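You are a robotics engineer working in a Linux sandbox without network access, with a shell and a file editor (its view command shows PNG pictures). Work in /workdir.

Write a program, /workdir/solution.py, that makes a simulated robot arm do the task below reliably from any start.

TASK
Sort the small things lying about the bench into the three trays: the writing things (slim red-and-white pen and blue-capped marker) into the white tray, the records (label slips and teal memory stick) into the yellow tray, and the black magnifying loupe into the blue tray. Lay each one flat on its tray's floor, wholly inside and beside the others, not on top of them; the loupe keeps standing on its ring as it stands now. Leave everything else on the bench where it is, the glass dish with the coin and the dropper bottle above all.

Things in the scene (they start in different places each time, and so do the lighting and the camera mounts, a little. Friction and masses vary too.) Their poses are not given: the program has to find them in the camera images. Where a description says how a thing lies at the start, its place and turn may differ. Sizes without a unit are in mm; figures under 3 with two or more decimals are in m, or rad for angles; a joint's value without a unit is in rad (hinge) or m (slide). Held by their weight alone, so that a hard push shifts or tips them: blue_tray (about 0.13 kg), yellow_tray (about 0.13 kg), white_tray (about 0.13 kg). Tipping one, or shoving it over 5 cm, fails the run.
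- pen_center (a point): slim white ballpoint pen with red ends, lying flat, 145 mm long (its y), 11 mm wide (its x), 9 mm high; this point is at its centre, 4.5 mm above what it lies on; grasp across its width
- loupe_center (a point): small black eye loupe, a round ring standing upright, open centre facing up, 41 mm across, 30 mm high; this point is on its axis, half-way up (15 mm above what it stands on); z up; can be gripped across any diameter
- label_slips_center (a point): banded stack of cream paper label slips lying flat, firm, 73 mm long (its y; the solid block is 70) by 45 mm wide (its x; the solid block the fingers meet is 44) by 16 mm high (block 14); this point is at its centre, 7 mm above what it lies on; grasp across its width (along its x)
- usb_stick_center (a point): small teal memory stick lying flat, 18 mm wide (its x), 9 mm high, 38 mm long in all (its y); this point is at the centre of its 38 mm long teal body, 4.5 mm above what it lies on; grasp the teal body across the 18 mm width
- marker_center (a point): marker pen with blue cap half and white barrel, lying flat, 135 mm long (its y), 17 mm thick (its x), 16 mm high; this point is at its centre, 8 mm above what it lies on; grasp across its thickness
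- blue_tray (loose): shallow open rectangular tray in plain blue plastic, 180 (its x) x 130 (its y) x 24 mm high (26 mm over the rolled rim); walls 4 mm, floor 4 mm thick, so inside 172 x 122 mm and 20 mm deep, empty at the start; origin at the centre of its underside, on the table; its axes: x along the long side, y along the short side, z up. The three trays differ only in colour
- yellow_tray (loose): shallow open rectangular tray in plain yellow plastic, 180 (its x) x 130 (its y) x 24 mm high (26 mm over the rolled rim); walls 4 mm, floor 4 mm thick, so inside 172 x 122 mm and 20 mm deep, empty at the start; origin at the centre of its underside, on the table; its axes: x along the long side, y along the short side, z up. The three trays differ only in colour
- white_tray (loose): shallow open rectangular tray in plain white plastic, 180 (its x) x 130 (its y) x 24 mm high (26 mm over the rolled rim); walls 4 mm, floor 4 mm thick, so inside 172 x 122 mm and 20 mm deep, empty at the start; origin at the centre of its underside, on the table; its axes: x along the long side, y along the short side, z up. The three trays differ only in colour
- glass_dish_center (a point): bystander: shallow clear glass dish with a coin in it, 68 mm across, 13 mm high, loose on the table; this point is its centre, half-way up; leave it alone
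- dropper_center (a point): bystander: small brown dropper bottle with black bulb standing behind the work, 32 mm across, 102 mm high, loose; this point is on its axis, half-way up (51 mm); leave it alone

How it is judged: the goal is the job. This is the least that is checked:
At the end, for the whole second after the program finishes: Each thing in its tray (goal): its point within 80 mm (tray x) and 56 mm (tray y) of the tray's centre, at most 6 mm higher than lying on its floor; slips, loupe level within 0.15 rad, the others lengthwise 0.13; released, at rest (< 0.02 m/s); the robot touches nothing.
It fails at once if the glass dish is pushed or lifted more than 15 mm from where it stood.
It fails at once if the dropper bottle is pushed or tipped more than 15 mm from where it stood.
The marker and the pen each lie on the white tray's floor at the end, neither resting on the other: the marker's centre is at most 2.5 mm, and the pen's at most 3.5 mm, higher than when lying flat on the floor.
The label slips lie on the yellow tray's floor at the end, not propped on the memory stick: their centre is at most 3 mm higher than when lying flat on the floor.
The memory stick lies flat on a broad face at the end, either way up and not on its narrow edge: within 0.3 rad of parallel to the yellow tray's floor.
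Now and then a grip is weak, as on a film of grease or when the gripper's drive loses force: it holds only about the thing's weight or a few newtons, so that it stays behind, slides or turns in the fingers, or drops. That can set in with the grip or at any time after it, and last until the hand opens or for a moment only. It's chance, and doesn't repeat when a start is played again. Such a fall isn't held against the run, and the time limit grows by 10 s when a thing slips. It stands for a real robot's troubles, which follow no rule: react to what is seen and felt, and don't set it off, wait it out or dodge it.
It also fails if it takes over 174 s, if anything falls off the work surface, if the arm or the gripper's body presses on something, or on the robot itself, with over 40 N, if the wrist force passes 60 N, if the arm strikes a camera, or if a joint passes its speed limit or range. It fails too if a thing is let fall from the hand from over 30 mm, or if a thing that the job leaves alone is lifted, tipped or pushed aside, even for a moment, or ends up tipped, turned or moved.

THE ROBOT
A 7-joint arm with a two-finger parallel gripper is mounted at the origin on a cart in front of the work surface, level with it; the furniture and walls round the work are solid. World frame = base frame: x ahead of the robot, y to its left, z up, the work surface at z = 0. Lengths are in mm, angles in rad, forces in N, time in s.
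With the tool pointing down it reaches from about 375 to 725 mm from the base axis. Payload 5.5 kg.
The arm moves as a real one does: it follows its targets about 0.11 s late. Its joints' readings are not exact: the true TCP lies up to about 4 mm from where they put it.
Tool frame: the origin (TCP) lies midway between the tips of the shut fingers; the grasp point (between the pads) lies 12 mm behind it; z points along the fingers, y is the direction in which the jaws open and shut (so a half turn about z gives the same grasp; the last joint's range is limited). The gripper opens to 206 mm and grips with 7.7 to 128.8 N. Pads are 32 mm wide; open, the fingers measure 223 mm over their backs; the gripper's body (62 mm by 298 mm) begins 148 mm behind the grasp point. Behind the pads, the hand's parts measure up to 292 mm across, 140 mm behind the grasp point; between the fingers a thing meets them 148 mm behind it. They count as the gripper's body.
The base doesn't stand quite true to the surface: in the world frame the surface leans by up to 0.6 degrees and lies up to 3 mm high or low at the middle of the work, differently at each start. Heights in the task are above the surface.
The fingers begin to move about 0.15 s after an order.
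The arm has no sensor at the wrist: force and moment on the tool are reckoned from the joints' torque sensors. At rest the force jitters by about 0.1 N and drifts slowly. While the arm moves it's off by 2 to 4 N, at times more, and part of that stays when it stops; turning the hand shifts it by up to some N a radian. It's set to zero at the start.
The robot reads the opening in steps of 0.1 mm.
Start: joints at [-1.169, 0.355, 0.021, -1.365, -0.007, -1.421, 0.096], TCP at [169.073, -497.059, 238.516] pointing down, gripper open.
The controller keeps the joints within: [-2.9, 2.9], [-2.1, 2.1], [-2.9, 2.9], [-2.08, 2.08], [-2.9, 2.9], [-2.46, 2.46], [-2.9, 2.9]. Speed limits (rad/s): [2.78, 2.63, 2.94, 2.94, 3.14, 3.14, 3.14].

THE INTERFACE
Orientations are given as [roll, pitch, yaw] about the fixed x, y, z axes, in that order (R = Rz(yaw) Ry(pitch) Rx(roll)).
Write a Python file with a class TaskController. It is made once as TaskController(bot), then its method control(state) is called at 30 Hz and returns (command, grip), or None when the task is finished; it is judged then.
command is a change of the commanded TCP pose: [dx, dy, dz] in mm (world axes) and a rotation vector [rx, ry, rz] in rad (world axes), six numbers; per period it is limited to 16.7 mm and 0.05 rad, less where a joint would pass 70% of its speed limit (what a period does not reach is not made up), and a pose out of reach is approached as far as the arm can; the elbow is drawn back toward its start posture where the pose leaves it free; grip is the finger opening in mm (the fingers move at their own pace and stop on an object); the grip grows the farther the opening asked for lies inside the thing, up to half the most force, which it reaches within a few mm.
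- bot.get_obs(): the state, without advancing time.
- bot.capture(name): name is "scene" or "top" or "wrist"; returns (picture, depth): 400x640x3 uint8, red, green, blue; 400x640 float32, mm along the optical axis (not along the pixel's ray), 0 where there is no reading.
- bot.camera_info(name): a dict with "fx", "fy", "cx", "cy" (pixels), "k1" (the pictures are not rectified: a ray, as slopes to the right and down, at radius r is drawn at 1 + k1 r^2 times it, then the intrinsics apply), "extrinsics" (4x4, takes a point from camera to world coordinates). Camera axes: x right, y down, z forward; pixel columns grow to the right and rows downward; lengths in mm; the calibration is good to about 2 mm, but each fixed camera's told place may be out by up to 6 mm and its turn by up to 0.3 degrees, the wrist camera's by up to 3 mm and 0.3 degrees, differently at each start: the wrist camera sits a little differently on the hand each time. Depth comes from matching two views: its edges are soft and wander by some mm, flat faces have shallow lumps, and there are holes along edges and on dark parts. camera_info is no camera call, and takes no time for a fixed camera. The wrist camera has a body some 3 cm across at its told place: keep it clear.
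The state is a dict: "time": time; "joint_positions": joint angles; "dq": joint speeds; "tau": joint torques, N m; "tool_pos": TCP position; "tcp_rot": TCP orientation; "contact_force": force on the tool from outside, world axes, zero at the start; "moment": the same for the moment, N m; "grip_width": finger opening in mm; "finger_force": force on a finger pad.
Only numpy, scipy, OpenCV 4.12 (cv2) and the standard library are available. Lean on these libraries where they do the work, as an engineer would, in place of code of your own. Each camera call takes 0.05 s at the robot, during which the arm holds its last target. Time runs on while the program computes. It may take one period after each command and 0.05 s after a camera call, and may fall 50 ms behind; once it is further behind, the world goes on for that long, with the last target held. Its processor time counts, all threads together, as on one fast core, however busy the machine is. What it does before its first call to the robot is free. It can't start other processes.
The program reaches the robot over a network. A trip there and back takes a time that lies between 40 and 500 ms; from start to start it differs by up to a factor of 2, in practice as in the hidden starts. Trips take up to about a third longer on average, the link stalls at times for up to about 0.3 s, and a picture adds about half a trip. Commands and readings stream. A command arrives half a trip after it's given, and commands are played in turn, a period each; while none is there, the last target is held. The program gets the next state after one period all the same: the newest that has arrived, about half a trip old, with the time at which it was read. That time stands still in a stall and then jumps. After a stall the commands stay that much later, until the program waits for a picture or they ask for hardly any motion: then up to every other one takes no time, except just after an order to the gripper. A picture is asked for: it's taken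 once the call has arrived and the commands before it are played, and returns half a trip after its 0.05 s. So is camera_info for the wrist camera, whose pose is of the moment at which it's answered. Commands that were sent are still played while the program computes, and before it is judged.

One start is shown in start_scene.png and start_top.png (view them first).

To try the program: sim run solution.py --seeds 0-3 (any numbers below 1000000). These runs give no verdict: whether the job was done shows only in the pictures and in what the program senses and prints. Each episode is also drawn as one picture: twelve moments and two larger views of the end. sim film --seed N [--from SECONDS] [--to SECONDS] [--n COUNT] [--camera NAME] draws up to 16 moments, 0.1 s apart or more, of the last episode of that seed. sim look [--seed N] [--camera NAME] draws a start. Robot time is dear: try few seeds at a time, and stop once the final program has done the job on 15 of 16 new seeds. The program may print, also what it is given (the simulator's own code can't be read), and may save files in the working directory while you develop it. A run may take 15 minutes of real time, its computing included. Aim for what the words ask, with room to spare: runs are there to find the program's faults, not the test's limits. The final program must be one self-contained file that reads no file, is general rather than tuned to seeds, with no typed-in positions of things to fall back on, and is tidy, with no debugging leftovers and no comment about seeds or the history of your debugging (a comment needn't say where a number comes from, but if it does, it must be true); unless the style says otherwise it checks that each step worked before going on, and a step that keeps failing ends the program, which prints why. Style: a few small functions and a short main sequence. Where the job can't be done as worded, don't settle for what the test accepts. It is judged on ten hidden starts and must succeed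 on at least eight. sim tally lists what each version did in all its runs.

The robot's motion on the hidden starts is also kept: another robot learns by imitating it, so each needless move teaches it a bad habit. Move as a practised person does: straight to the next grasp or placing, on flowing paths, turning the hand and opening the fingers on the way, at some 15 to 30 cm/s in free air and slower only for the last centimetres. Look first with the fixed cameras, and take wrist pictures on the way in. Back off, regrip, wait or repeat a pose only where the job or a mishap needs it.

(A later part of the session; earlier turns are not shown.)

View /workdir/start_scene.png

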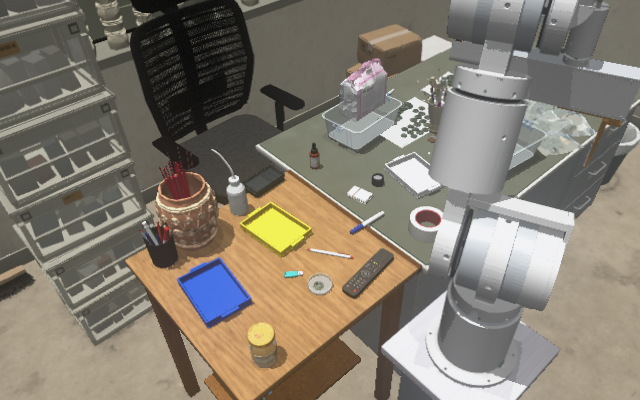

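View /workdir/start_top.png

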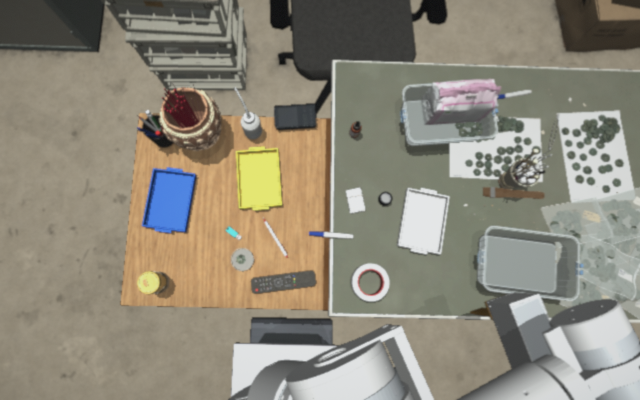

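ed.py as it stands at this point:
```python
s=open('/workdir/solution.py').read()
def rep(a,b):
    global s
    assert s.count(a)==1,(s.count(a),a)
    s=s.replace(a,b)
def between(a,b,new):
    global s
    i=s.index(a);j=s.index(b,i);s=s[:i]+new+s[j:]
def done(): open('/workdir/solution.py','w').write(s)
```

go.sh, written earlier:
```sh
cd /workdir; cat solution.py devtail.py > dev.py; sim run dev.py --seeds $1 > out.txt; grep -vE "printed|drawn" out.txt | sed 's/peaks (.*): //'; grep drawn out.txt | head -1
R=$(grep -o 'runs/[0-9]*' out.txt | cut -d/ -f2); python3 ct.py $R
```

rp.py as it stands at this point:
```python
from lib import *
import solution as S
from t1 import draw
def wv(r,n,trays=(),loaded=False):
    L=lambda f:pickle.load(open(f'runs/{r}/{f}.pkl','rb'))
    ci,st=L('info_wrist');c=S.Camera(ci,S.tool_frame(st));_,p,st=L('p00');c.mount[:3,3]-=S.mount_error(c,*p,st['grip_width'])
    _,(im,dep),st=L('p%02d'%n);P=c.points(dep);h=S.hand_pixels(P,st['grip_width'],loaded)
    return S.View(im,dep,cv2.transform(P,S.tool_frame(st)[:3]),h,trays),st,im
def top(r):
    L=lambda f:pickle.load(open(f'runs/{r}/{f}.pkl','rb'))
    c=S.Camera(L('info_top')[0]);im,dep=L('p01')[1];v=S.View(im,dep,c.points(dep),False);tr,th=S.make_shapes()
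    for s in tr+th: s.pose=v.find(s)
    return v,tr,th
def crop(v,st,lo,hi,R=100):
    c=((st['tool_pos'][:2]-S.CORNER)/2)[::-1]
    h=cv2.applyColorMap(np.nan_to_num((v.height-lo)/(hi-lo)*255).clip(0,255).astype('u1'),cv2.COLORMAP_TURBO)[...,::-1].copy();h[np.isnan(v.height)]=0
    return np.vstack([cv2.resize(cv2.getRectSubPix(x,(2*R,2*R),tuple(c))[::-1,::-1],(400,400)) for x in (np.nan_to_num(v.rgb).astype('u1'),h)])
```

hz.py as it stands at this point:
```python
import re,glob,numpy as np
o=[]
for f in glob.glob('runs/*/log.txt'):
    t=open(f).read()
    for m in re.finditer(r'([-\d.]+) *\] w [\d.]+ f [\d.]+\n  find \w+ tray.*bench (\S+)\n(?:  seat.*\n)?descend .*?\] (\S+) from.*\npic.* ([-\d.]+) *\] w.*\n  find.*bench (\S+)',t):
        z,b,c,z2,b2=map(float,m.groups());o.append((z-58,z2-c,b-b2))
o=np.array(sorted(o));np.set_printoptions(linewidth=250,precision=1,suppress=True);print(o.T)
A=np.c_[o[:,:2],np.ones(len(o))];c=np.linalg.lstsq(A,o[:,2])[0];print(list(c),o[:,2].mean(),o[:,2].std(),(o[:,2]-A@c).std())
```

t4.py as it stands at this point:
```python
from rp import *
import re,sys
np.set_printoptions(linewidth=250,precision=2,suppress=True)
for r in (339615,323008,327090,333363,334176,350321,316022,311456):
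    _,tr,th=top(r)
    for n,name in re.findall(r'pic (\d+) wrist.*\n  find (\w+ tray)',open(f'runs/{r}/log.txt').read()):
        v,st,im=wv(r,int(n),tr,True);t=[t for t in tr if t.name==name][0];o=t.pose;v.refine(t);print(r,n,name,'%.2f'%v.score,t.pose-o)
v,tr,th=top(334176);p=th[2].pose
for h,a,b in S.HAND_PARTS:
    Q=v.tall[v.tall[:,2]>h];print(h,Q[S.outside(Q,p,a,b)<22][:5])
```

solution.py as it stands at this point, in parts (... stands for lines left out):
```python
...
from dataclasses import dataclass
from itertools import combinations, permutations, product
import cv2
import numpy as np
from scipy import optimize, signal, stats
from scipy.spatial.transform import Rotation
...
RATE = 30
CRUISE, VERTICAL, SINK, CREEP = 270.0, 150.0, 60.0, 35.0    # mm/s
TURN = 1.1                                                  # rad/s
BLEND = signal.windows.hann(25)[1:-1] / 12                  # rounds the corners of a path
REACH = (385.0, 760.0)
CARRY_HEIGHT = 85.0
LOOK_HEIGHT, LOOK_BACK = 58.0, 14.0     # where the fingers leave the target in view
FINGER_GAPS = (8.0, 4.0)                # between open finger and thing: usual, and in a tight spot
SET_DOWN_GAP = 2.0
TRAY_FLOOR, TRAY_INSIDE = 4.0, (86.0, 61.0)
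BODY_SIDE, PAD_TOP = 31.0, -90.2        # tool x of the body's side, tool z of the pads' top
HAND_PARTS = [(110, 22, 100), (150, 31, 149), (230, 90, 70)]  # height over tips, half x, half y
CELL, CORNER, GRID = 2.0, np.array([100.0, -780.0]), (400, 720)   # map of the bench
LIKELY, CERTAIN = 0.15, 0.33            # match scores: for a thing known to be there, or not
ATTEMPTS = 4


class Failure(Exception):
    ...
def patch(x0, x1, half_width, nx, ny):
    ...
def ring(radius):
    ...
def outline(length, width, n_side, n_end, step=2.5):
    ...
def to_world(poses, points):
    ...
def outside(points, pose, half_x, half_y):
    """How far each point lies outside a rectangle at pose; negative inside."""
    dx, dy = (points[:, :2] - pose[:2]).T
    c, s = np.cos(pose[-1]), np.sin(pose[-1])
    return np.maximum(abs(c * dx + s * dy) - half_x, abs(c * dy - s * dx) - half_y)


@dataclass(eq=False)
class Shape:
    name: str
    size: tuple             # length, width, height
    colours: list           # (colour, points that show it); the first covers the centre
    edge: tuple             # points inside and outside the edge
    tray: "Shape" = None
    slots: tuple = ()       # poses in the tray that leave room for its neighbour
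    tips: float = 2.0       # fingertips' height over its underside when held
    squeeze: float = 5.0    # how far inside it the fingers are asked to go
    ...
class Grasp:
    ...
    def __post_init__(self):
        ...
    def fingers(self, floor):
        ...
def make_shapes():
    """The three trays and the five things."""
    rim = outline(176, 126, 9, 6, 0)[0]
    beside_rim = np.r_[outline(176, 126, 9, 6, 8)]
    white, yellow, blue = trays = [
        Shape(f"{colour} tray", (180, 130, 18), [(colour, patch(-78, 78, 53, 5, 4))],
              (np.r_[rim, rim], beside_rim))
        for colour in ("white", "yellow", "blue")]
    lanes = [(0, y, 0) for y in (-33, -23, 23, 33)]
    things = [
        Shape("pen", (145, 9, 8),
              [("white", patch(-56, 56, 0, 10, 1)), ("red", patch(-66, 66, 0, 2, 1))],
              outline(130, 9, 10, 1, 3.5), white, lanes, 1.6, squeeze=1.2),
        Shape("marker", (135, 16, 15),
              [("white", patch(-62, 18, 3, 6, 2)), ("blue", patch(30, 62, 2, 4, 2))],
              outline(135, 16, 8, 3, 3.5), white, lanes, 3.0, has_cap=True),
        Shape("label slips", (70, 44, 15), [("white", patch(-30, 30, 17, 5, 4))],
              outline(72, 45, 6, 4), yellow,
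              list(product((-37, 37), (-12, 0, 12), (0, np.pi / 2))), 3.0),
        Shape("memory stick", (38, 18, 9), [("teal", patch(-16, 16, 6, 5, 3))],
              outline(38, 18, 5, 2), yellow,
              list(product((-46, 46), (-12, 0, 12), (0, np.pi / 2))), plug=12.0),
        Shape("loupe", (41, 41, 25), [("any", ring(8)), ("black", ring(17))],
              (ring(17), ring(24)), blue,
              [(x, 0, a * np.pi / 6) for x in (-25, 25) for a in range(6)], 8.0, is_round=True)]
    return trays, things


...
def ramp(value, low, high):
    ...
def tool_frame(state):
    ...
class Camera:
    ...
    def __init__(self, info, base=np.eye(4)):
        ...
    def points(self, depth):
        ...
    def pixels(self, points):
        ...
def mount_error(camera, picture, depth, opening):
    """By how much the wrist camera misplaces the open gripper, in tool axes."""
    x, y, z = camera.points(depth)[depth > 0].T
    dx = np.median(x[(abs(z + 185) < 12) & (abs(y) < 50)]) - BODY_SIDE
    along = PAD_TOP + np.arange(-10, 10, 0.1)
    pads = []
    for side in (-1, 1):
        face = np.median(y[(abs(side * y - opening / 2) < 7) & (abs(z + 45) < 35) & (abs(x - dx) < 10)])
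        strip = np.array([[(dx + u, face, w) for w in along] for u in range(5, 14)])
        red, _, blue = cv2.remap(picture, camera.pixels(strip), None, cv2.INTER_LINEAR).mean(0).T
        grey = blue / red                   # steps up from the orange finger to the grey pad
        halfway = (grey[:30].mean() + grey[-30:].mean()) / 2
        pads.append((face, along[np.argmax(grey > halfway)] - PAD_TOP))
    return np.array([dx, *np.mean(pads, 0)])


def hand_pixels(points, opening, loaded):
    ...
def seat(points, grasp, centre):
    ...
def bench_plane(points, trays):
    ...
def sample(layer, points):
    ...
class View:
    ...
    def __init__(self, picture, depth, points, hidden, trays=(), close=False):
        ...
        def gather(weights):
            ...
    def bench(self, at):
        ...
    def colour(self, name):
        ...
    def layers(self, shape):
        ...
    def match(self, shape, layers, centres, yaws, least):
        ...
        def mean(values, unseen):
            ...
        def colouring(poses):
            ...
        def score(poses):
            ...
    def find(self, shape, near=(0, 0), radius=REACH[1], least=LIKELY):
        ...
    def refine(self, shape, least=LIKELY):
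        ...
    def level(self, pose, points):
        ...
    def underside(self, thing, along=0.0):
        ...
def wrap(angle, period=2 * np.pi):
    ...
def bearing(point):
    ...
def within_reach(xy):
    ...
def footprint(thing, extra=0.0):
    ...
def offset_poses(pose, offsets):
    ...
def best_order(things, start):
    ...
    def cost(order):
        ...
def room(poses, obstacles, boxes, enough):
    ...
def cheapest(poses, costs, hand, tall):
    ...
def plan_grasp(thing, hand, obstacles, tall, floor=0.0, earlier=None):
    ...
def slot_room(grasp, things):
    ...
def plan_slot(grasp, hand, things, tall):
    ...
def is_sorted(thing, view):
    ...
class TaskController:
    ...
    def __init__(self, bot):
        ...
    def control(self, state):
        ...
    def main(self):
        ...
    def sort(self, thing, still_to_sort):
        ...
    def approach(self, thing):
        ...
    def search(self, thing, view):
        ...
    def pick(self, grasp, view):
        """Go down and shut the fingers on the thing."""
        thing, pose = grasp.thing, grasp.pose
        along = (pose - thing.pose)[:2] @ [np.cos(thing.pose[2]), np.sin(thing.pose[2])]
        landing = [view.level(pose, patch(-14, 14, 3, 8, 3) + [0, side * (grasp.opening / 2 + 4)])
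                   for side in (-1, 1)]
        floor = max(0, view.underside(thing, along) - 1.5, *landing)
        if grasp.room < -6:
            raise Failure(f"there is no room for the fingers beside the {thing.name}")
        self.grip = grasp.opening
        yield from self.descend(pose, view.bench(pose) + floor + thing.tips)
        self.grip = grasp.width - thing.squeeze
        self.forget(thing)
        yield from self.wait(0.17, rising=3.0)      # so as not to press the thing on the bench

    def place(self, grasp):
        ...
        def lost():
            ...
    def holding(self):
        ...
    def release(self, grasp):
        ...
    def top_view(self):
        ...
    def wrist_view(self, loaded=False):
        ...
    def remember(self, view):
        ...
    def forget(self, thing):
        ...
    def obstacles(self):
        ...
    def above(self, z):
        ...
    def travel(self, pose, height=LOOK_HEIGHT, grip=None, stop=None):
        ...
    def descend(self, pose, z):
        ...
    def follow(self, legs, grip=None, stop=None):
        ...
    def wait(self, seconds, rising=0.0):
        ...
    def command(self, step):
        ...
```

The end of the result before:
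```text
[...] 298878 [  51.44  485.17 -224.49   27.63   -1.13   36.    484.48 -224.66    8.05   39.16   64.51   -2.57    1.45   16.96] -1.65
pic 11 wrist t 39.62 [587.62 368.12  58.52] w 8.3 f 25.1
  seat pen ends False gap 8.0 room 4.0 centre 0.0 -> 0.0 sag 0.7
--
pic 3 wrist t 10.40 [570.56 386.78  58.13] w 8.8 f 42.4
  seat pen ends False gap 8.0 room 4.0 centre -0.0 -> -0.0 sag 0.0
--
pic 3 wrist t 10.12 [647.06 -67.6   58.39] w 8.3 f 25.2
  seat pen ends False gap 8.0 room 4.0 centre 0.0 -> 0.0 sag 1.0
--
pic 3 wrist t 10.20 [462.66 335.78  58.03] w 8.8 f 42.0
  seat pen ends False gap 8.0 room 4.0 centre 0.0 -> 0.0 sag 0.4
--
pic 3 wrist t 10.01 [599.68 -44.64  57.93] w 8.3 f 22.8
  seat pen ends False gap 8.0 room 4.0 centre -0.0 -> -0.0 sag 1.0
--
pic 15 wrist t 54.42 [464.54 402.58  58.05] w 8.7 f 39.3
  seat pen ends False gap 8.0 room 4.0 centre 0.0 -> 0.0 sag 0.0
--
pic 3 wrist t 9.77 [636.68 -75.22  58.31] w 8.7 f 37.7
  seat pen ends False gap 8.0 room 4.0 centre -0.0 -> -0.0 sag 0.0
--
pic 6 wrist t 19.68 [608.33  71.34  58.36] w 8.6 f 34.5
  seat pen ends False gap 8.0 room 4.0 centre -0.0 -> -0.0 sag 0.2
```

```bash
cd /workdir; grep -B1 -A1 "find pen.*d \[" runs/347395/log.txt; awk '$6==7.8 && $10<20 && $9<60' runs/347395/trace.txt | cut -d' ' -f1-14| awk 'NR%2==0' | head -42; cat > probetail.py <<'E'
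    def sort(s,thing,rest):
        if thing.name!='pen': return
        v,g=yield from s.approach(thing); pose=g.pose; s.grip=g.opening
        yield from s.descend(pose,v.bench(pose)+2.5); yield from s.wait(1)
        while s.state['finger_force']<.3 and s.hand[2]>v.bench(pose)-4: yield s.command(np.array([0,0,-.04,0]))
        z0=s.state['tool_pos'][2]; print(thing.name,'touch-seen %.2f'%(z0-v.bench(pose)))
        for h in (1,2,2.5,3,3.5):
            yield from s.follow([(np.r_[s.hand[:2],z0+h-.4,s.hand[3]],10)]); yield from s.wait(.6); z=s.state['tool_pos'][2]-z0
            s.grip=7.8; yield from s.wait(1.0); print('%.2f'%z,s.state['grip_width'],s.state['finger_force'],s.state['contact_force'][2]); s.grip=16
E
cat solution.py devtail.py probetail.py > probe.py; cp -r runs/347395 /tmp/; sim run probe.py --seeds 13,15
```

```text
pic 8 wrist t 24.72 [549.31 -83.58  58.43] w 25.0 f 0.0
  find pen 0.90 [557.74 -81.99   0.15] d [-5.58 -1.32 -0.01] under -0.1 bench 0.8
descend [557.74 -81.99   0.15] 2.4 from [549.51 -82.96  58.     0.16]
pic 9 wrist t 29.42 [544.91 -84.86  58.21] w 25.0 f 0.0
  find pen 0.84 [560.52 -81.19   0.14] d [ 1.12  1.16 -0.01] under -0.0 bench -0.3
descend [560.52 -81.19   0.14] 1.4 from [545.57 -84.48  58.     0.15]
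pic 10 wrist t 34.19 [544.43 -83.83  58.58] w 25.0 f 0.0
  find pen 0.85 [556.53 -79.51   0.13] d [-1.55  1.9  -0.01] under -0.1 bench -0.0
descend [556.53 -79.51   0.13] 1.6 from [544.22 -83.36  58.     0.14]
--
pic 12 wrist t 41.56 [594.57 364.1    9.25] w 25.0 f 0.0
  find pen 0.42 [590.41 364.61   0.11] d [-3.52 -0.68 -0.01] under 4.1 bench 0.5
pic 13 wrist t 44.15 [552.95 250.71  58.08] w 78.0 f 0.0
26.52 557.74 -81.99 6.14 0.15 7.80 557.91 -82.36 3.14 11.34 0.00 2.46 -0.49 1.29
26.59 557.74 -81.99 9.51 0.15 7.80 558.56 -82.38 3.44 8.67 1.73 2.15 -0.68 0.81
26.66 557.74 -81.99 14.51 0.15 7.80 558.93 -82.38 3.69 8.13 2.48 1.33 -0.71 0.94
26.73 557.74 -81.99 21.14 0.15 7.80 559.54 -82.40 4.19 7.92 0.80 2.20 -0.86 0.45
26.79 557.75 -81.95 29.17 0.15 7.80 558.71 -82.26 4.90 7.81 0.00 1.83 -0.95 0.34
26.86 557.77 -81.58 38.18 0.15 7.80 556.76 -82.09 6.37 7.81 0.00 1.72 -0.10 -1.34
26.89 557.84 -80.53 47.56 0.15 7.80 556.07 -82.01 7.97 7.81 0.00 2.65 -0.61 -1.80
26.89 557.96 -78.60 56.61 0.15 7.80 556.07 -82.01 7.97 7.81 0.00 2.65 -0.61 -1.80
27.06 558.15 -75.82 64.71 0.15 7.80 556.72 -82.17 26.37 7.81 0.00 1.21 -0.43 0.08
27.12 558.36 -72.46 71.47 0.15 7.80 559.91 -82.49 34.07 7.81 0.00 2.93 -0.62 2.60
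27.19 558.59 -68.96 76.65 0.15 7.80 561.51 -82.59 37.47 7.81 0.00 5.07 -1.46 0.31
27.26 558.80 -65.76 80.24 0.15 7.80 557.77 -81.73 40.61 7.81 0.00 3.07 -2.53 -1.63
27.33 558.96 -63.24 82.41 0.15 7.80 554.86 -80.25 48.28 7.81 0.00 1.73 -1.52 -1.96
27.39 559.07 -61.61 83.50 0.15 7.80 555.99 -78.79 56.65 7.81 0.00 2.28 -1.90 -1.04
31.21 560.52 -81.19 5.08 0.14 7.80 560.36 -81.58 2.01 12.84 0.00 2.79 -2.13 1.25
31.29 560.52 -81.19 8.46 0.14 7.80 560.25 -81.56 2.01 8.88 17.15 2.91 -2.26 1.27
31.36 560.52 -81.19 13.46 0.14 7.80 560.18 -81.56 2.04 8.56 27.25 2.85 -2.33 1.31
31.43 560.52 -81.19 20.08 0.14 7.80 560.17 -81.54 2.08 8.45 28.39 2.51 -2.26 0.92
31.50 560.53 -81.16 28.11 0.14 7.80 559.36 -81.52 2.61 8.56 15.19 3.17 -2.45 2.14
31.56 560.54 -80.84 37.14 0.14 7.80 558.08 -81.41 4.35 8.45 0.01 2.76 -2.04 -1.03
31.62 560.61 -79.68 46.57 0.14 7.80 557.66 -81.29 8.94 7.92 0.00 2.84 -2.36 -1.89
31.69 560.77 -77.04 55.75 0.14 7.80 558.29 -81.35 16.32 7.81 0.00 3.30 -2.24 -0.77
31.76 561.03 -72.60 64.06 0.14 7.80 559.32 -81.53 25.71 7.81 0.00 3.17 -2.32 -1.28
31.82 561.39 -66.50 71.10 0.14 7.80 560.33 -81.60 36.15 7.81 0.00 2.90 -1.99 -0.83
31.89 561.81 -59.35 76.61 0.14 7.80 561.18 -81.03 46.64 7.81 0.00 2.57 -2.31 0.93
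31.94 562.25 -52.04 80.53 0.14 7.80 561.69 -79.83 54.11 7.81 0.00 2.51 -2.90 0.45
35.94 556.53 -79.51 3.33 0.13 7.80 557.20 -79.50 2.42 19.47 0.00 2.50 -1.67 1.40
36.01 556.53 -79.51 5.29 0.13 7.80 557.20 -79.39 2.40 10.81 0.00 2.52 -1.74 1.34
36.07 556.53 -79.51 8.67 0.13 7.80 557.22 -79.29 2.41 8.77 14.46 2.56 -1.81 1.35
36.14 556.53 -79.51 13.67 0.13 7.80 557.22 -79.20 2.40 8.45 24.03 2.73 -1.92 1.53
36.22 556.53 -79.51 20.29 0.13 7.80 557.20 -79.12 2.40 8.35 24.99 3.58 -1.82 1.39
36.27 556.53 -79.47 28.32 0.13 7.80 555.54 -78.98 2.46 8.35 25.02 3.98 -1.44 -0.18
36.35 556.55 -79.14 37.34 0.13 7.80 552.34 -78.75 4.61 8.35 25.04 3.49 -1.13 -2.30
36.41 556.64 -77.96 46.77 0.13 7.80 551.85 -78.69 9.13 8.35 25.05 2.47 -0.90 -2.87
36.48 556.82 -75.21 55.93 0.13 7.80 553.40 -78.73 18.26 8.35 25.05 3.16 -1.06 -3.39
36.54 557.17 -70.18 64.22 0.13 7.80 555.08 -78.78 27.01 8.35 25.05 3.25 -1.48 -2.11
36.60 557.70 -62.38 71.23 0.13 7.80 556.44 -78.80 36.34 8.35 25.05 2.17 -2.60 -1.85
36.67 558.43 -51.65 76.71 0.13 7.80 557.51 -78.09 48.11 8.35 25.05 2.31 -2.57 -0.52
36.74 559.34 -38.23 80.60 0.13 7.80 557.97 -75.96 57.73 8.35 25.05 1.19 -3.08 -0.54
39.14 587.12 369.13 58.00 0.12 7.80 586.05 369.35 59.27 8.35 25.05 2.74 -2.62 1.09
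39.21 587.12 369.13 58.00 0.12 7.80 586.36 369.65 58.79 8.35 25.05 2.31 -2.71 1.41
39.64 587.12 369.13 58.00 0.12 7.80 587.59 368.15 58.49 8.35 25.05 1.92 -2.07 1.00
seed 13: stopped at 25.96 s: the force at the wrist passed 60 N (25.96 s, 1.37 s of it while the program computed)
  peaks (forces smoothed over 0.04 s; joint_speed as a share of its limit): {'wrist_N': 60.5, 'joint_speed': 0.35}
  printed:
    /workdir/runs/347395
seed 15: ran (54.45 s, 0.82 s of it while the program computed)
  peaks (forces smoothed over 0.04 s; joint_speed as a share of its limit): {'wrist_N': 3.23, 'joint_speed': 0.4}
  printed:
    /workdir/runs/316864
    All five things are in their trays.
seed 13 drawn, picture: /workdir/pics/film_60_13.png
seed 15 drawn, picture: /workdir/pics/film_60_15.png
2 run
```

```bash
cd /workdir; tail -4 runs/347395/log.txt; tail -n 44 runs/347395/trace.txt | awk 'NR%2==0'; cp -r runs/347395 /tmp/fail13; sed -i '1i class TaskController(TaskController):' probetail.py; cat solution.py devtail.py probetail.py | sed 's#workdir/runs#workdir/probes#' > probe.py; sim run probe.py --seeds 13,15
```

```text
  find label slips 0.76 [597.36  48.38   1.38] d [ 0.56 -1.26  3.16] under 2.8 bench -0.1
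pic 8 wrist t 23.98 [461.12  46.08  58.58] w 32.0 f 0.0
  find marker 0.72 [447.16  32.82   1.2 ] d [-8.43 -0.95 -0.  ] under 0.4 bench 1.2
descend [447.16  32.82  -1.94] 4.3 from [460.65  46.82  58.    -1.94]
24.48 454.23 40.15 48.54 -1.94 32.00 460.63 46.35 58.02 31.99 0.00 1.58 1.86 1.46 0.27 0.42 -0.09 -1.83 0.05 -0.90 2.10
24.52 452.07 37.92 43.11 -1.94 32.00 460.27 46.07 57.49 31.99 0.00 1.90 2.11 1.65 0.27 0.42 -0.09 -1.83 0.05 -0.90 2.09
24.61 450.15 35.93 36.67 -1.94 32.00 458.93 45.05 55.73 31.99 0.00 1.93 2.44 1.21 0.27 0.42 -0.10 -1.83 0.05 -0.89 2.09
24.68 448.68 34.40 29.78 -1.94 32.00 457.19 44.02 53.24 31.99 0.00 2.69 2.83 1.56 0.27 0.42 -0.10 -1.84 0.05 -0.88 2.09
24.73 447.75 33.43 23.09 -1.94 32.00 455.24 42.59 49.84 31.99 0.00 1.86 2.51 1.49 0.27 0.42 -0.10 -1.85 0.05 -0.87 2.08
24.81 447.30 32.97 17.19 -1.94 32.00 452.35 39.87 43.71 31.99 0.00 1.08 2.61 0.95 0.27 0.43 -0.10 -1.87 0.06 -0.85 2.07
24.88 447.17 32.84 12.47 -1.94 32.00 449.81 37.12 36.98 31.99 0.00 1.13 1.73 0.58 0.26 0.43 -0.10 -1.88 0.06 -0.83 2.07
24.94 447.16 32.82 9.05 -1.94 32.00 447.65 34.73 29.68 31.99 0.00 1.22 2.49 -0.06 0.26 0.44 -0.10 -1.89 0.06 -0.81 2.06
25.00 447.16 32.82 6.83 -1.94 32.00 446.36 33.25 23.46 31.99 0.00 1.12 2.38 0.77 0.26 0.45 -0.10 -1.90 0.06 -0.80 2.06
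25.07 447.16 32.82 5.52 -1.94 32.00 445.66 32.15 17.18 31.99 0.00 1.43 2.26 0.62 0.26 0.46 -0.10 -1.91 0.07 -0.78 2.06
25.14 447.16 32.82 4.82 -1.94 32.00 445.74 31.58 11.73 31.99 0.00 1.91 1.46 0.85 0.25 0.47 -0.10 -1.91 0.07 -0.77 2.06
25.20 447.16 32.82 4.47 -1.94 32.00 446.16 31.50 8.82 31.99 0.00 1.56 1.40 1.30 0.25 0.48 -0.10 -1.91 0.07 -0.76 2.05
25.27 447.16 32.82 4.32 -1.94 32.00 446.76 31.64 6.78 31.99 0.00 1.96 1.18 1.66 0.25 0.48 -0.10 -1.92 0.07 -0.75 2.05
25.33 447.16 32.82 4.28 -1.94 32.00 447.26 31.80 5.76 31.99 0.00 1.86 1.79 1.88 0.25 0.48 -0.10 -1.92 0.07 -0.75 2.05
25.41 447.16 32.82 4.28 -1.94 32.00 447.66 31.98 5.34 31.99 0.00 1.65 1.48 1.80 0.25 0.48 -0.10 -1.92 0.07 -0.75 2.05
25.46 447.16 32.82 4.48 -1.94 11.00 447.81 32.08 5.27 31.99 0.00 1.75 1.50 1.96 0.25 0.48 -0.10 -1.92 0.07 -0.74 2.05
25.54 447.16 32.82 4.68 -1.94 11.00 447.93 32.23 5.21 31.99 0.00 1.66 1.37 1.94 0.25 0.48 -0.10 -1.92 0.07 -0.74 2.05
25.61 447.16 32.82 4.79 -1.94 11.00 447.94 32.34 5.19 31.99 0.00 1.75 1.39 2.01 0.25 0.48 -0.10 -1.92 0.07 -0.74 2.05
25.68 447.16 32.82 4.92 -1.94 11.00 447.88 32.42 5.13 31.99 0.00 1.65 1.27 2.13 0.25 0.48 -0.10 -1.92 0.07 -0.74 2.05
25.73 447.16 32.82 5.47 -1.94 11.00 447.80 32.43 5.04 31.99 0.00 1.89 1.66 2.05 0.25 0.48 -0.10 -1.92 0.07 -0.74 2.05
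25.81 447.16 32.82 6.86 -1.94 11.00 447.68 31.99 4.99 21.61 0.00 1.74 1.27 1.96 0.25 0.48 -0.10 -1.92 0.07 -0.74 2.05
25.88 447.16 32.82 9.49 -1.94 11.00 447.77 31.57 5.16 14.23 72.76 -6.57 7.16 53.36 0.25 0.48 -0.11 -1.92 0.07 -0.74 2.05
seed 13: ran (26.45 s, 0.51 s of it while the program computed)
  peaks (forces smoothed over 0.04 s; joint_speed as a share of its limit): {'wrist_N': 9.74, 'joint_speed': 0.16}
  printed:
    /workdir/probes/347395
    pen touch-seen -1.99
    0.91 8.774000000000001 42.32088028905309 0.8439351598915098
    1.48 8.774000000000001 40.034226477728225 -0.20865072546720626
    2.62 8.56 33.979179792622745 0.2730690561879999
    2.86 8.56 30.658289677294306 0.27015135538656226
    3.59 8.346 24.72228978750536 0.5274793726041456
    All five things are in their trays.
seed 15: ran (26.47 s, 0.54 s of it while the program computed)
  peaks (forces smoothed over 0.04 s; joint_speed as a share of its limit): {'wrist_N': 16.19, 'joint_speed': 0.14}
  printed:
    /workdir/probes/316864
    pen touch-seen -1.10
    0.94 8.774000000000001 43.58235233150481 6.566012163592442
    1.40 8.774000000000001 41.65404531326203 0.5577603504615022
    2.63 8.667 35.164135186728416 0.11103468352345755
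    2.84 8.56 31.819587068837336 0.2449522592444166
    3.23 8.346 25.177061598149066 0.17290959631290312
    All five things are in their trays.
seed 13 drawn, picture: /workdir/pics/film_62_13.png
seed 15 drawn, picture: /workdir/pics/film_62_15.png
2 run
```

```bash
cd /workdir; grep -h -B1 "find pen.*d \[" probes/*/log.txt; grep -h "find pen.*d \[" runs/316864/log.txt; cat > t6.py <<'E'
from rp import *
import os,re
np.set_printoptions(linewidth=250,precision=2,suppress=True)
truth={'323008':-.2,'316022':0,'333363':.1,'334176':-.75,'311456':.35,'347395':-2,'316864':-1.1}
rows=[]
for r in sorted(os.listdir('runs'),key=lambda r:truth.get(r,9)):
    L=lambda f:pickle.load(open(f'runs/{r}/{f}.pkl','rb'))
    ci,st=L('info_wrist');c=S.Camera(ci,S.tool_frame(st));_,(im,dep),st=L('p00');w=st['grip_width'];e=S.mount_error(c,im,dep,w)
    x,y,z=c.points(dep)[dep>0].T;o=[];row=[]
    for s in (-1,1):
        f=np.median(y[(abs(s*y-w/2)<7)&(abs(z+45)<35)&(abs(x-e[0])<10)])
        zs=np.arange(-100,12,.2);I=cv2.remap(im,c.pixels(np.array([[(e[0]+u,f,v) for v in zs] for u in np.arange(-11,14,.5)])),None,1);row.append(I)
        p=I[:42].astype(float).mean(0);g=np.linalg.norm(cv2.GaussianBlur(np.gradient(p,axis=0),(1,0),0.01,sigmaY=8),axis=1)*(abs(zs)<7)
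        p=I[32:].astype(float).mean(0);g2=cv2.GaussianBlur(np.gradient(p[:,2:]-p[:,:1],axis=0),(1,0),0.01,sigmaY=4)[:,0]*(abs(zs+90)<7)
        o.append((s*f-w/2,zs[g.argmax()],zs[g2.argmax()]+90.2))
    o=np.array(o);rows.append(np.hstack(row))
    d=[float(m[2])-float(m[5]) for m in re.finditer(r'([-\d.]+) *\] w [\d.]+ f [\d.]+\n  find \w+ tray.*bench (\S+)\n(?:  seat.*\n)?descend .*?\] (\S+) from.*\npic.* ([-\d.]+) *\] w.*\n  find.*bench (\S+)',open(f'runs/{r}/log.txt').read())]
    print(r,truth.get(r),e,'sep %.2f tip-dz %.2f top2-dz %.2f high-low %.2f'%(o[:,0].sum(),o[:,1].mean()-e[2],o[:,2].mean()-e[2],np.median(d)),o[:,1])
save('a.png',np.vstack(rows[:10]))
E
python3 t6.py
```

```text
pic 2 wrist t 5.14 [ 559.62 -225.69   58.31] w 25.0 f 0.0
  find pen 0.81 [ 570.92 -223.39    0.31] d [-2.32 -2.62 -0.01] under 0.3 bench -3.7
--
pic 2 wrist t 4.86 [549.25 -83.65  58.36] w 25.0 f 0.0
  find pen 0.89 [558.06 -81.95   0.15] d [-5.26 -1.27 -0.01] under -0.1 bench 0.8
  find pen 0.84 [ 571.25 -223.07    0.3 ] d [-1.99 -2.3  -0.02] under 0.4 bench -3.7
  find pen 0.45 [653.05 -65.42   0.11] d [-2.35  0.1  -0.01] under 3.9 bench -3.6
347395 -2 [-0.73  1.29 -0.35] sep 0.05 tip-dz -3.05 top2-dz 0.05 high-low 0.15 [-3.  -3.8]
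316864 -1.1 [ 0.1  -3.29 -1.15] sep 0.45 tip-dz -2.45 top2-dz 0.15 high-low -0.10 [-4.  -3.2]
334176 -0.75 [-0.42 -1.04  0.15] sep 0.16 tip-dz -3.25 top2-dz 0.05 high-low -0.10 [-2.8 -3.4]
323008 -0.2 [-2.7   0.09  1.8 ] sep 1.21 tip-dz -2.00 top2-dz 0.00 high-low -0.10 [ 0.4 -0.8]
316022 0 [1.71 0.37 2.1 ] sep 0.90 tip-dz -3.00 top2-dz -0.10 high-low 0.30 [-1.8  0. ]
333363 0.1 [-0.74  0.46 -1.35] sep 0.74 tip-dz -0.75 top2-dz 0.05 high-low -1.40 [-1.2 -3. ]
311456 0.35 [-2.91  0.62  2.9 ] sep 1.61 tip-dz -1.70 top2-dz 0.00 high-low -0.60 [2.4 0. ]
298878 None [-2.34  0.04 -0.7 ] sep 0.61 tip-dz -2.70 top2-dz 0.00 high-low 0.00 [-3.6 -3.2]
312998 None [-1.51 -2.04  1.55] sep 1.25 tip-dz -2.15 top2-dz 0.05 high-low -0.30 [-0.6 -0.6]
315329 None [-2.12 -0.86 -0.1 ] sep 0.73 tip-dz -2.80 top2-dz 0.10 high-low -0.30 [-2.6 -3.2]
350672 None [ 0.44  0.03 -0.65] sep 0.09 tip-dz -1.85 top2-dz 0.05 high-low 0.10 [-1.8 -3.2]
319392 None [-1.22 -1.3   0.5 ] sep 0.74 tip-dz -2.50 top2-dz -0.10 high-low 0.00 [-1.4 -2.6]
327090 None [-0.36 -0.45  0.2 ] sep 0.86 tip-dz -2.60 top2-dz -0.10 high-low 0.00 [-3.  -1.8]
333455 None [ 1.14 -0.76 -1.05] sep 0.58 tip-dz -2.45 top2-dz -0.05 high-low -0.20 [-3. -4.]
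339615 None [-2.24  0.23  0.85] sep 1.20 tip-dz -2.35 top2-dz -0.05 high-low 0.00 [-2.4 -0.6]
311311 None [ 0.23 -0.87 -0.45] sep 1.50 tip-dz -1.75 top2-dz 0.15 high-low -0.50 [-2.6 -1.8]
350321 None [-1.74 -2.51  1.1 ] sep 1.02 tip-dz -2.30 top2-dz 0.10 high-low 0.10 [-1.4 -1. ]
337645 None [-0.26 -0.45 -0.1 ] sep 0.60 tip-dz -2.50 top2-dz 0.00 high-low 0.50 [-2.6 -2.6]
309300 None [-1.9   0.14  0.9 ] sep 0.80 tip-dz -2.70 top2-dz 0.10 high-low -0.40 [-2.4 -1.2]
349253 None [ 0.28 -0.36  3.5 ] sep 1.12 tip-dz -1.80 top2-dz 0.10 high-low -0.40 [1.4 2. ]
```

```bash
cd /workdir; cat > e3.py <<'E'
from ed import *
rep("    return np.array([dx, *np.mean(pads, 0)])",'''    dy, dz = np.mean(pads, 0)
    stretch = (pads[1][0] - pads[0][0]) / (opening + PAD_RECESS) - 1    # error of the depth's scale
    return np.array([dx, dy, dz + 220 * stretch])''')
rep("HAND_PARTS =","PAD_RECESS = 1.15                       # how much farther apart the pads look than they grip\nHAND_PARTS =")
rep("squeeze: float = 5.0","squeeze: float = 1.2")
rep("lanes, 1.6, squeeze=1.2)","lanes, 1.5)");rep("lanes, 3.0, has_cap","lanes, 3.0, squeeze=1.9, has_cap");rep("8.0, is_round","8.0, squeeze=3.5, is_round")
rep("(70, 44, 15)","(70, 45, 14.2)");rep("wait(0.17, rising=3.0) ","wait(0.27, rising=2.5) ")
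done()
E
python3 e3.py && bash go.sh 13,15,22-27; grep -B2 "seat" $(grep -o '/workdir/runs/[0-9]*' out.txt | sed 's/$/\/log.txt/') -h | grep -vE "find|--" | sed 's/.*\] w/w/' | paste - - | sort -k6
```

```text
seed 13: ran (59.89 s, 1.06 s of it while the program computed)
  {'wrist_N': 16.44, 'joint_speed': 0.38}
    /workdir/runs/347395
    The label slips slipped from the fingers.
    All five things are in their trays.
seed 15: ran (56.17 s, 1.08 s of it while the program computed)
  {'wrist_N': 3.04, 'joint_speed': 0.34}
    /workdir/runs/316864
    All five things are in their trays.
seed 22: ran (61.31 s, 1.12 s of it while the program computed)
  {'wrist_N': 25.92, 'joint_speed': 0.46}
    /workdir/runs/347344
    All five things are in their trays.
seed 23: ran (60.0 s, 1.52 s of it while the program computed)
  {'wrist_N': 16.79, 'joint_speed': 0.46}
    /workdir/runs/317832
    All five things are in their trays.
seed 24: ran (55.92 s, 1.44 s of it while the program computed)
  {'wrist_N': 8.42, 'joint_speed': 0.41}
    /workdir/runs/329421
    All five things are in their trays.
seed 25: ran (67.99 s, 1.62 s of it while the program computed)
  {'wrist_N': 2.64, 'joint_speed': 0.46}
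    /workdir/runs/331648
    The pen slipped from the fingers.
    The loupe slipped from the fingers.
    All five things are in their trays.
seed 26: ran (56.15 s, 1.05 s of it while the program computed)
  {'wrist_N': 2.81, 'joint_speed': 0.29}
    /workdir/runs/320522
    All five things are in their trays.
seed 27: ran (56.15 s, 1.17 s of it while the program computed)
  {'wrist_N': 5.05, 'joint_speed': 0.39}
    /workdir/runs/318904
    All five things are in their trays.
8 run
seed 13 drawn, picture: /workdir/pics/film_70_13.png
347395 [  15.98  532.98 -195.69   11.78   -1.78   43.8   533.27 -196.19    2.48   44.73   40.67   -1.73    5.5    16.31] -1.57
347344 [  52.38  523.55 -228.14   15.62   -0.34   16.8   523.35 -228.57   -0.17   17.66   37.39   -6.21    4.16   30.26] -1.55
317832 [ 52.22 520.96  69.56  39.91  -1.09  37.5  521.23  68.55   8.68  39.16  64.4   -6.77   1.94  17.42] -1.69
w 44.7 f 40.9	  seat label slips ends False gap 8.0 room 4.0 centre -0.0 -> -0.0 sag 0.1
w 44.8 f 27.7	  seat label slips ends False gap 8.0 room 4.0 centre -0.0 -> -0.0 sag 0.3
w 44.7 f 40.9	  seat label slips ends False gap 8.0 room 4.0 centre 0.0 -> 0.0 sag 0.0
w 44.7 f 39.8	  seat label slips ends False gap 8.0 room 4.0 centre 0.0 -> 0.0 sag 1.7
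w 69.8 f 41.6	  seat label slips ends True gap 8.0 room 4.0 centre -0.0 -> -0.0 sag 0.0
w 69.9 f 23.8	  seat label slips ends True gap 8.0 room 4.0 centre -10.8 -> -10.8 sag 0.5
w 69.8 f 40.8	  seat label slips ends True gap 8.0 room 4.0 centre 0.0 -> 0.0 sag 0.0
w 69.4 f 30.0	  seat label slips ends True gap 8.0 room 4.0 centre 0.0 -> 0.0 sag 6.2
w 39.2 f 64.4	  seat loupe ends False gap 8.0 room 4.0 centre -0.0 -> -0.0 sag 0.4
w 38.6 f 47.8	  seat loupe ends False gap 8.0 room 4.0 centre -0.0 -> -0.0 sag 0.8
w 39.3 f 64.4	  seat loupe ends False gap 8.0 room 4.0 centre -0.0 -> -0.0 sag 1.3
w 38.6 f 47.2	  seat loupe ends False gap 8.0 room 4.0 centre -0.0 -> -0.0 sag 1.6
w 39.2 f 64.4	  seat loupe ends False gap 8.0 room 4.0 centre 0.0 -> 0.0 sag 0.3
w 39.3 f 64.4	  seat loupe ends False gap 8.0 room 4.0 centre 0.0 -> 0.0 sag 0.6
w 39.5 f 64.4	  seat loupe ends False gap 8.0 room 4.0 centre 0.0 -> 0.0 sag 1.3
w 38.7 f 51.9	  seat loupe ends False gap 8.0 room 4.0 centre 0.0 -> 0.0 sag 2.0
w 14.9 f 34.6	  seat marker ends False gap 8.0 room 4.0 centre -0.0 -> -0.0 sag 0.0
w 15.0 f 35.8	  seat marker ends False gap 8.0 room 4.0 centre -0.0 -> -0.0 sag 0.0
w 15.0 f 36.3	  seat marker ends False gap 8.0 room 4.0 centre -0.0 -> -0.0 sag 0.0
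w 15.0 f 36.5	  seat marker ends False gap 8.0 room 4.0 centre -0.0 -> -0.0 sag 0.0
w 15.0 f 36.5	  seat marker ends False gap 8.0 room 4.0 centre -0.0 -> -0.0 sag 0.4
w 15.0 f 37.4	  seat marker ends False gap 8.0 room 4.0 centre -0.0 -> -0.0 sag 0.4
w 15.0 f 36.8	  seat marker ends False gap 8.0 room 4.0 centre 0.0 -> 0.0 sag 0.4
w 15.0 f 36.9	  seat marker ends False gap 8.0 room 4.0 centre 0.0 -> 0.0 sag 0.5
w 17.7 f 36.4	  seat memory stick ends False gap 8.0 room 4.0 centre -0.0 -> -0.0 sag 0.0
w 17.7 f 36.7	  seat memory stick ends False gap 8.0 room 4.0 centre -0.0 -> -0.0 sag 0.0
w 17.7 f 37.0	  seat memory stick ends False gap 8.0 room 4.0 centre -0.0 -> -0.0 sag 0.0
w 17.7 f 34.5	  seat memory stick ends False gap 8.0 room 4.0 centre -0.0 -> -0.0 sag 0.4
w 17.7 f 35.6	  seat memory stick ends False gap 8.0 room 4.0 centre 0.0 -> 0.0 sag 0.0
w 17.7 f 37.3	  seat memory stick ends False gap 8.0 room 4.0 centre 0.0 -> 0.0 sag 0.0
w 17.5 f 33.0	  seat memory stick ends False gap 8.0 room 4.0 centre 0.0 -> 0.0 sag 0.6
w 37.6 f 30.7	  seat memory stick ends True gap 8.0 room 4.0 centre 0.0 -> 0.0 sag 0.0
w 8.9 f 45.0	  seat pen ends False gap 8.0 room 4.0 centre -0.0 -> -0.0 sag 0.3
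w 8.8 f 43.4	  seat pen ends False gap 8.0 room 4.0 centre -0.0 -> -0.0 sag 0.4
w 8.5 f 27.0	  seat pen ends False gap 8.0 room 4.0 centre -0.0 -> -0.0 sag 1.7
w 8.8 f 40.3	  seat pen ends False gap 8.0 room 4.0 centre 0.0 -> 0.0 sag 0.3
w 8.7 f 36.5	  seat pen ends False gap 8.0 room 4.0 centre 0.0 -> 0.0 sag 0.4
w 8.8 f 41.1	  seat pen ends False gap 8.0 room 4.0 centre 0.0 -> 0.0 sag 0.5
w 8.7 f 36.0	  seat pen ends False gap 8.0 room 4.0 centre 0.0 -> 0.0 sag 0.7
w 8.6 f 32.5	  seat pen ends False gap 8.0 room 4.0 centre 0.0 -> 0.0 sag 1.3
```

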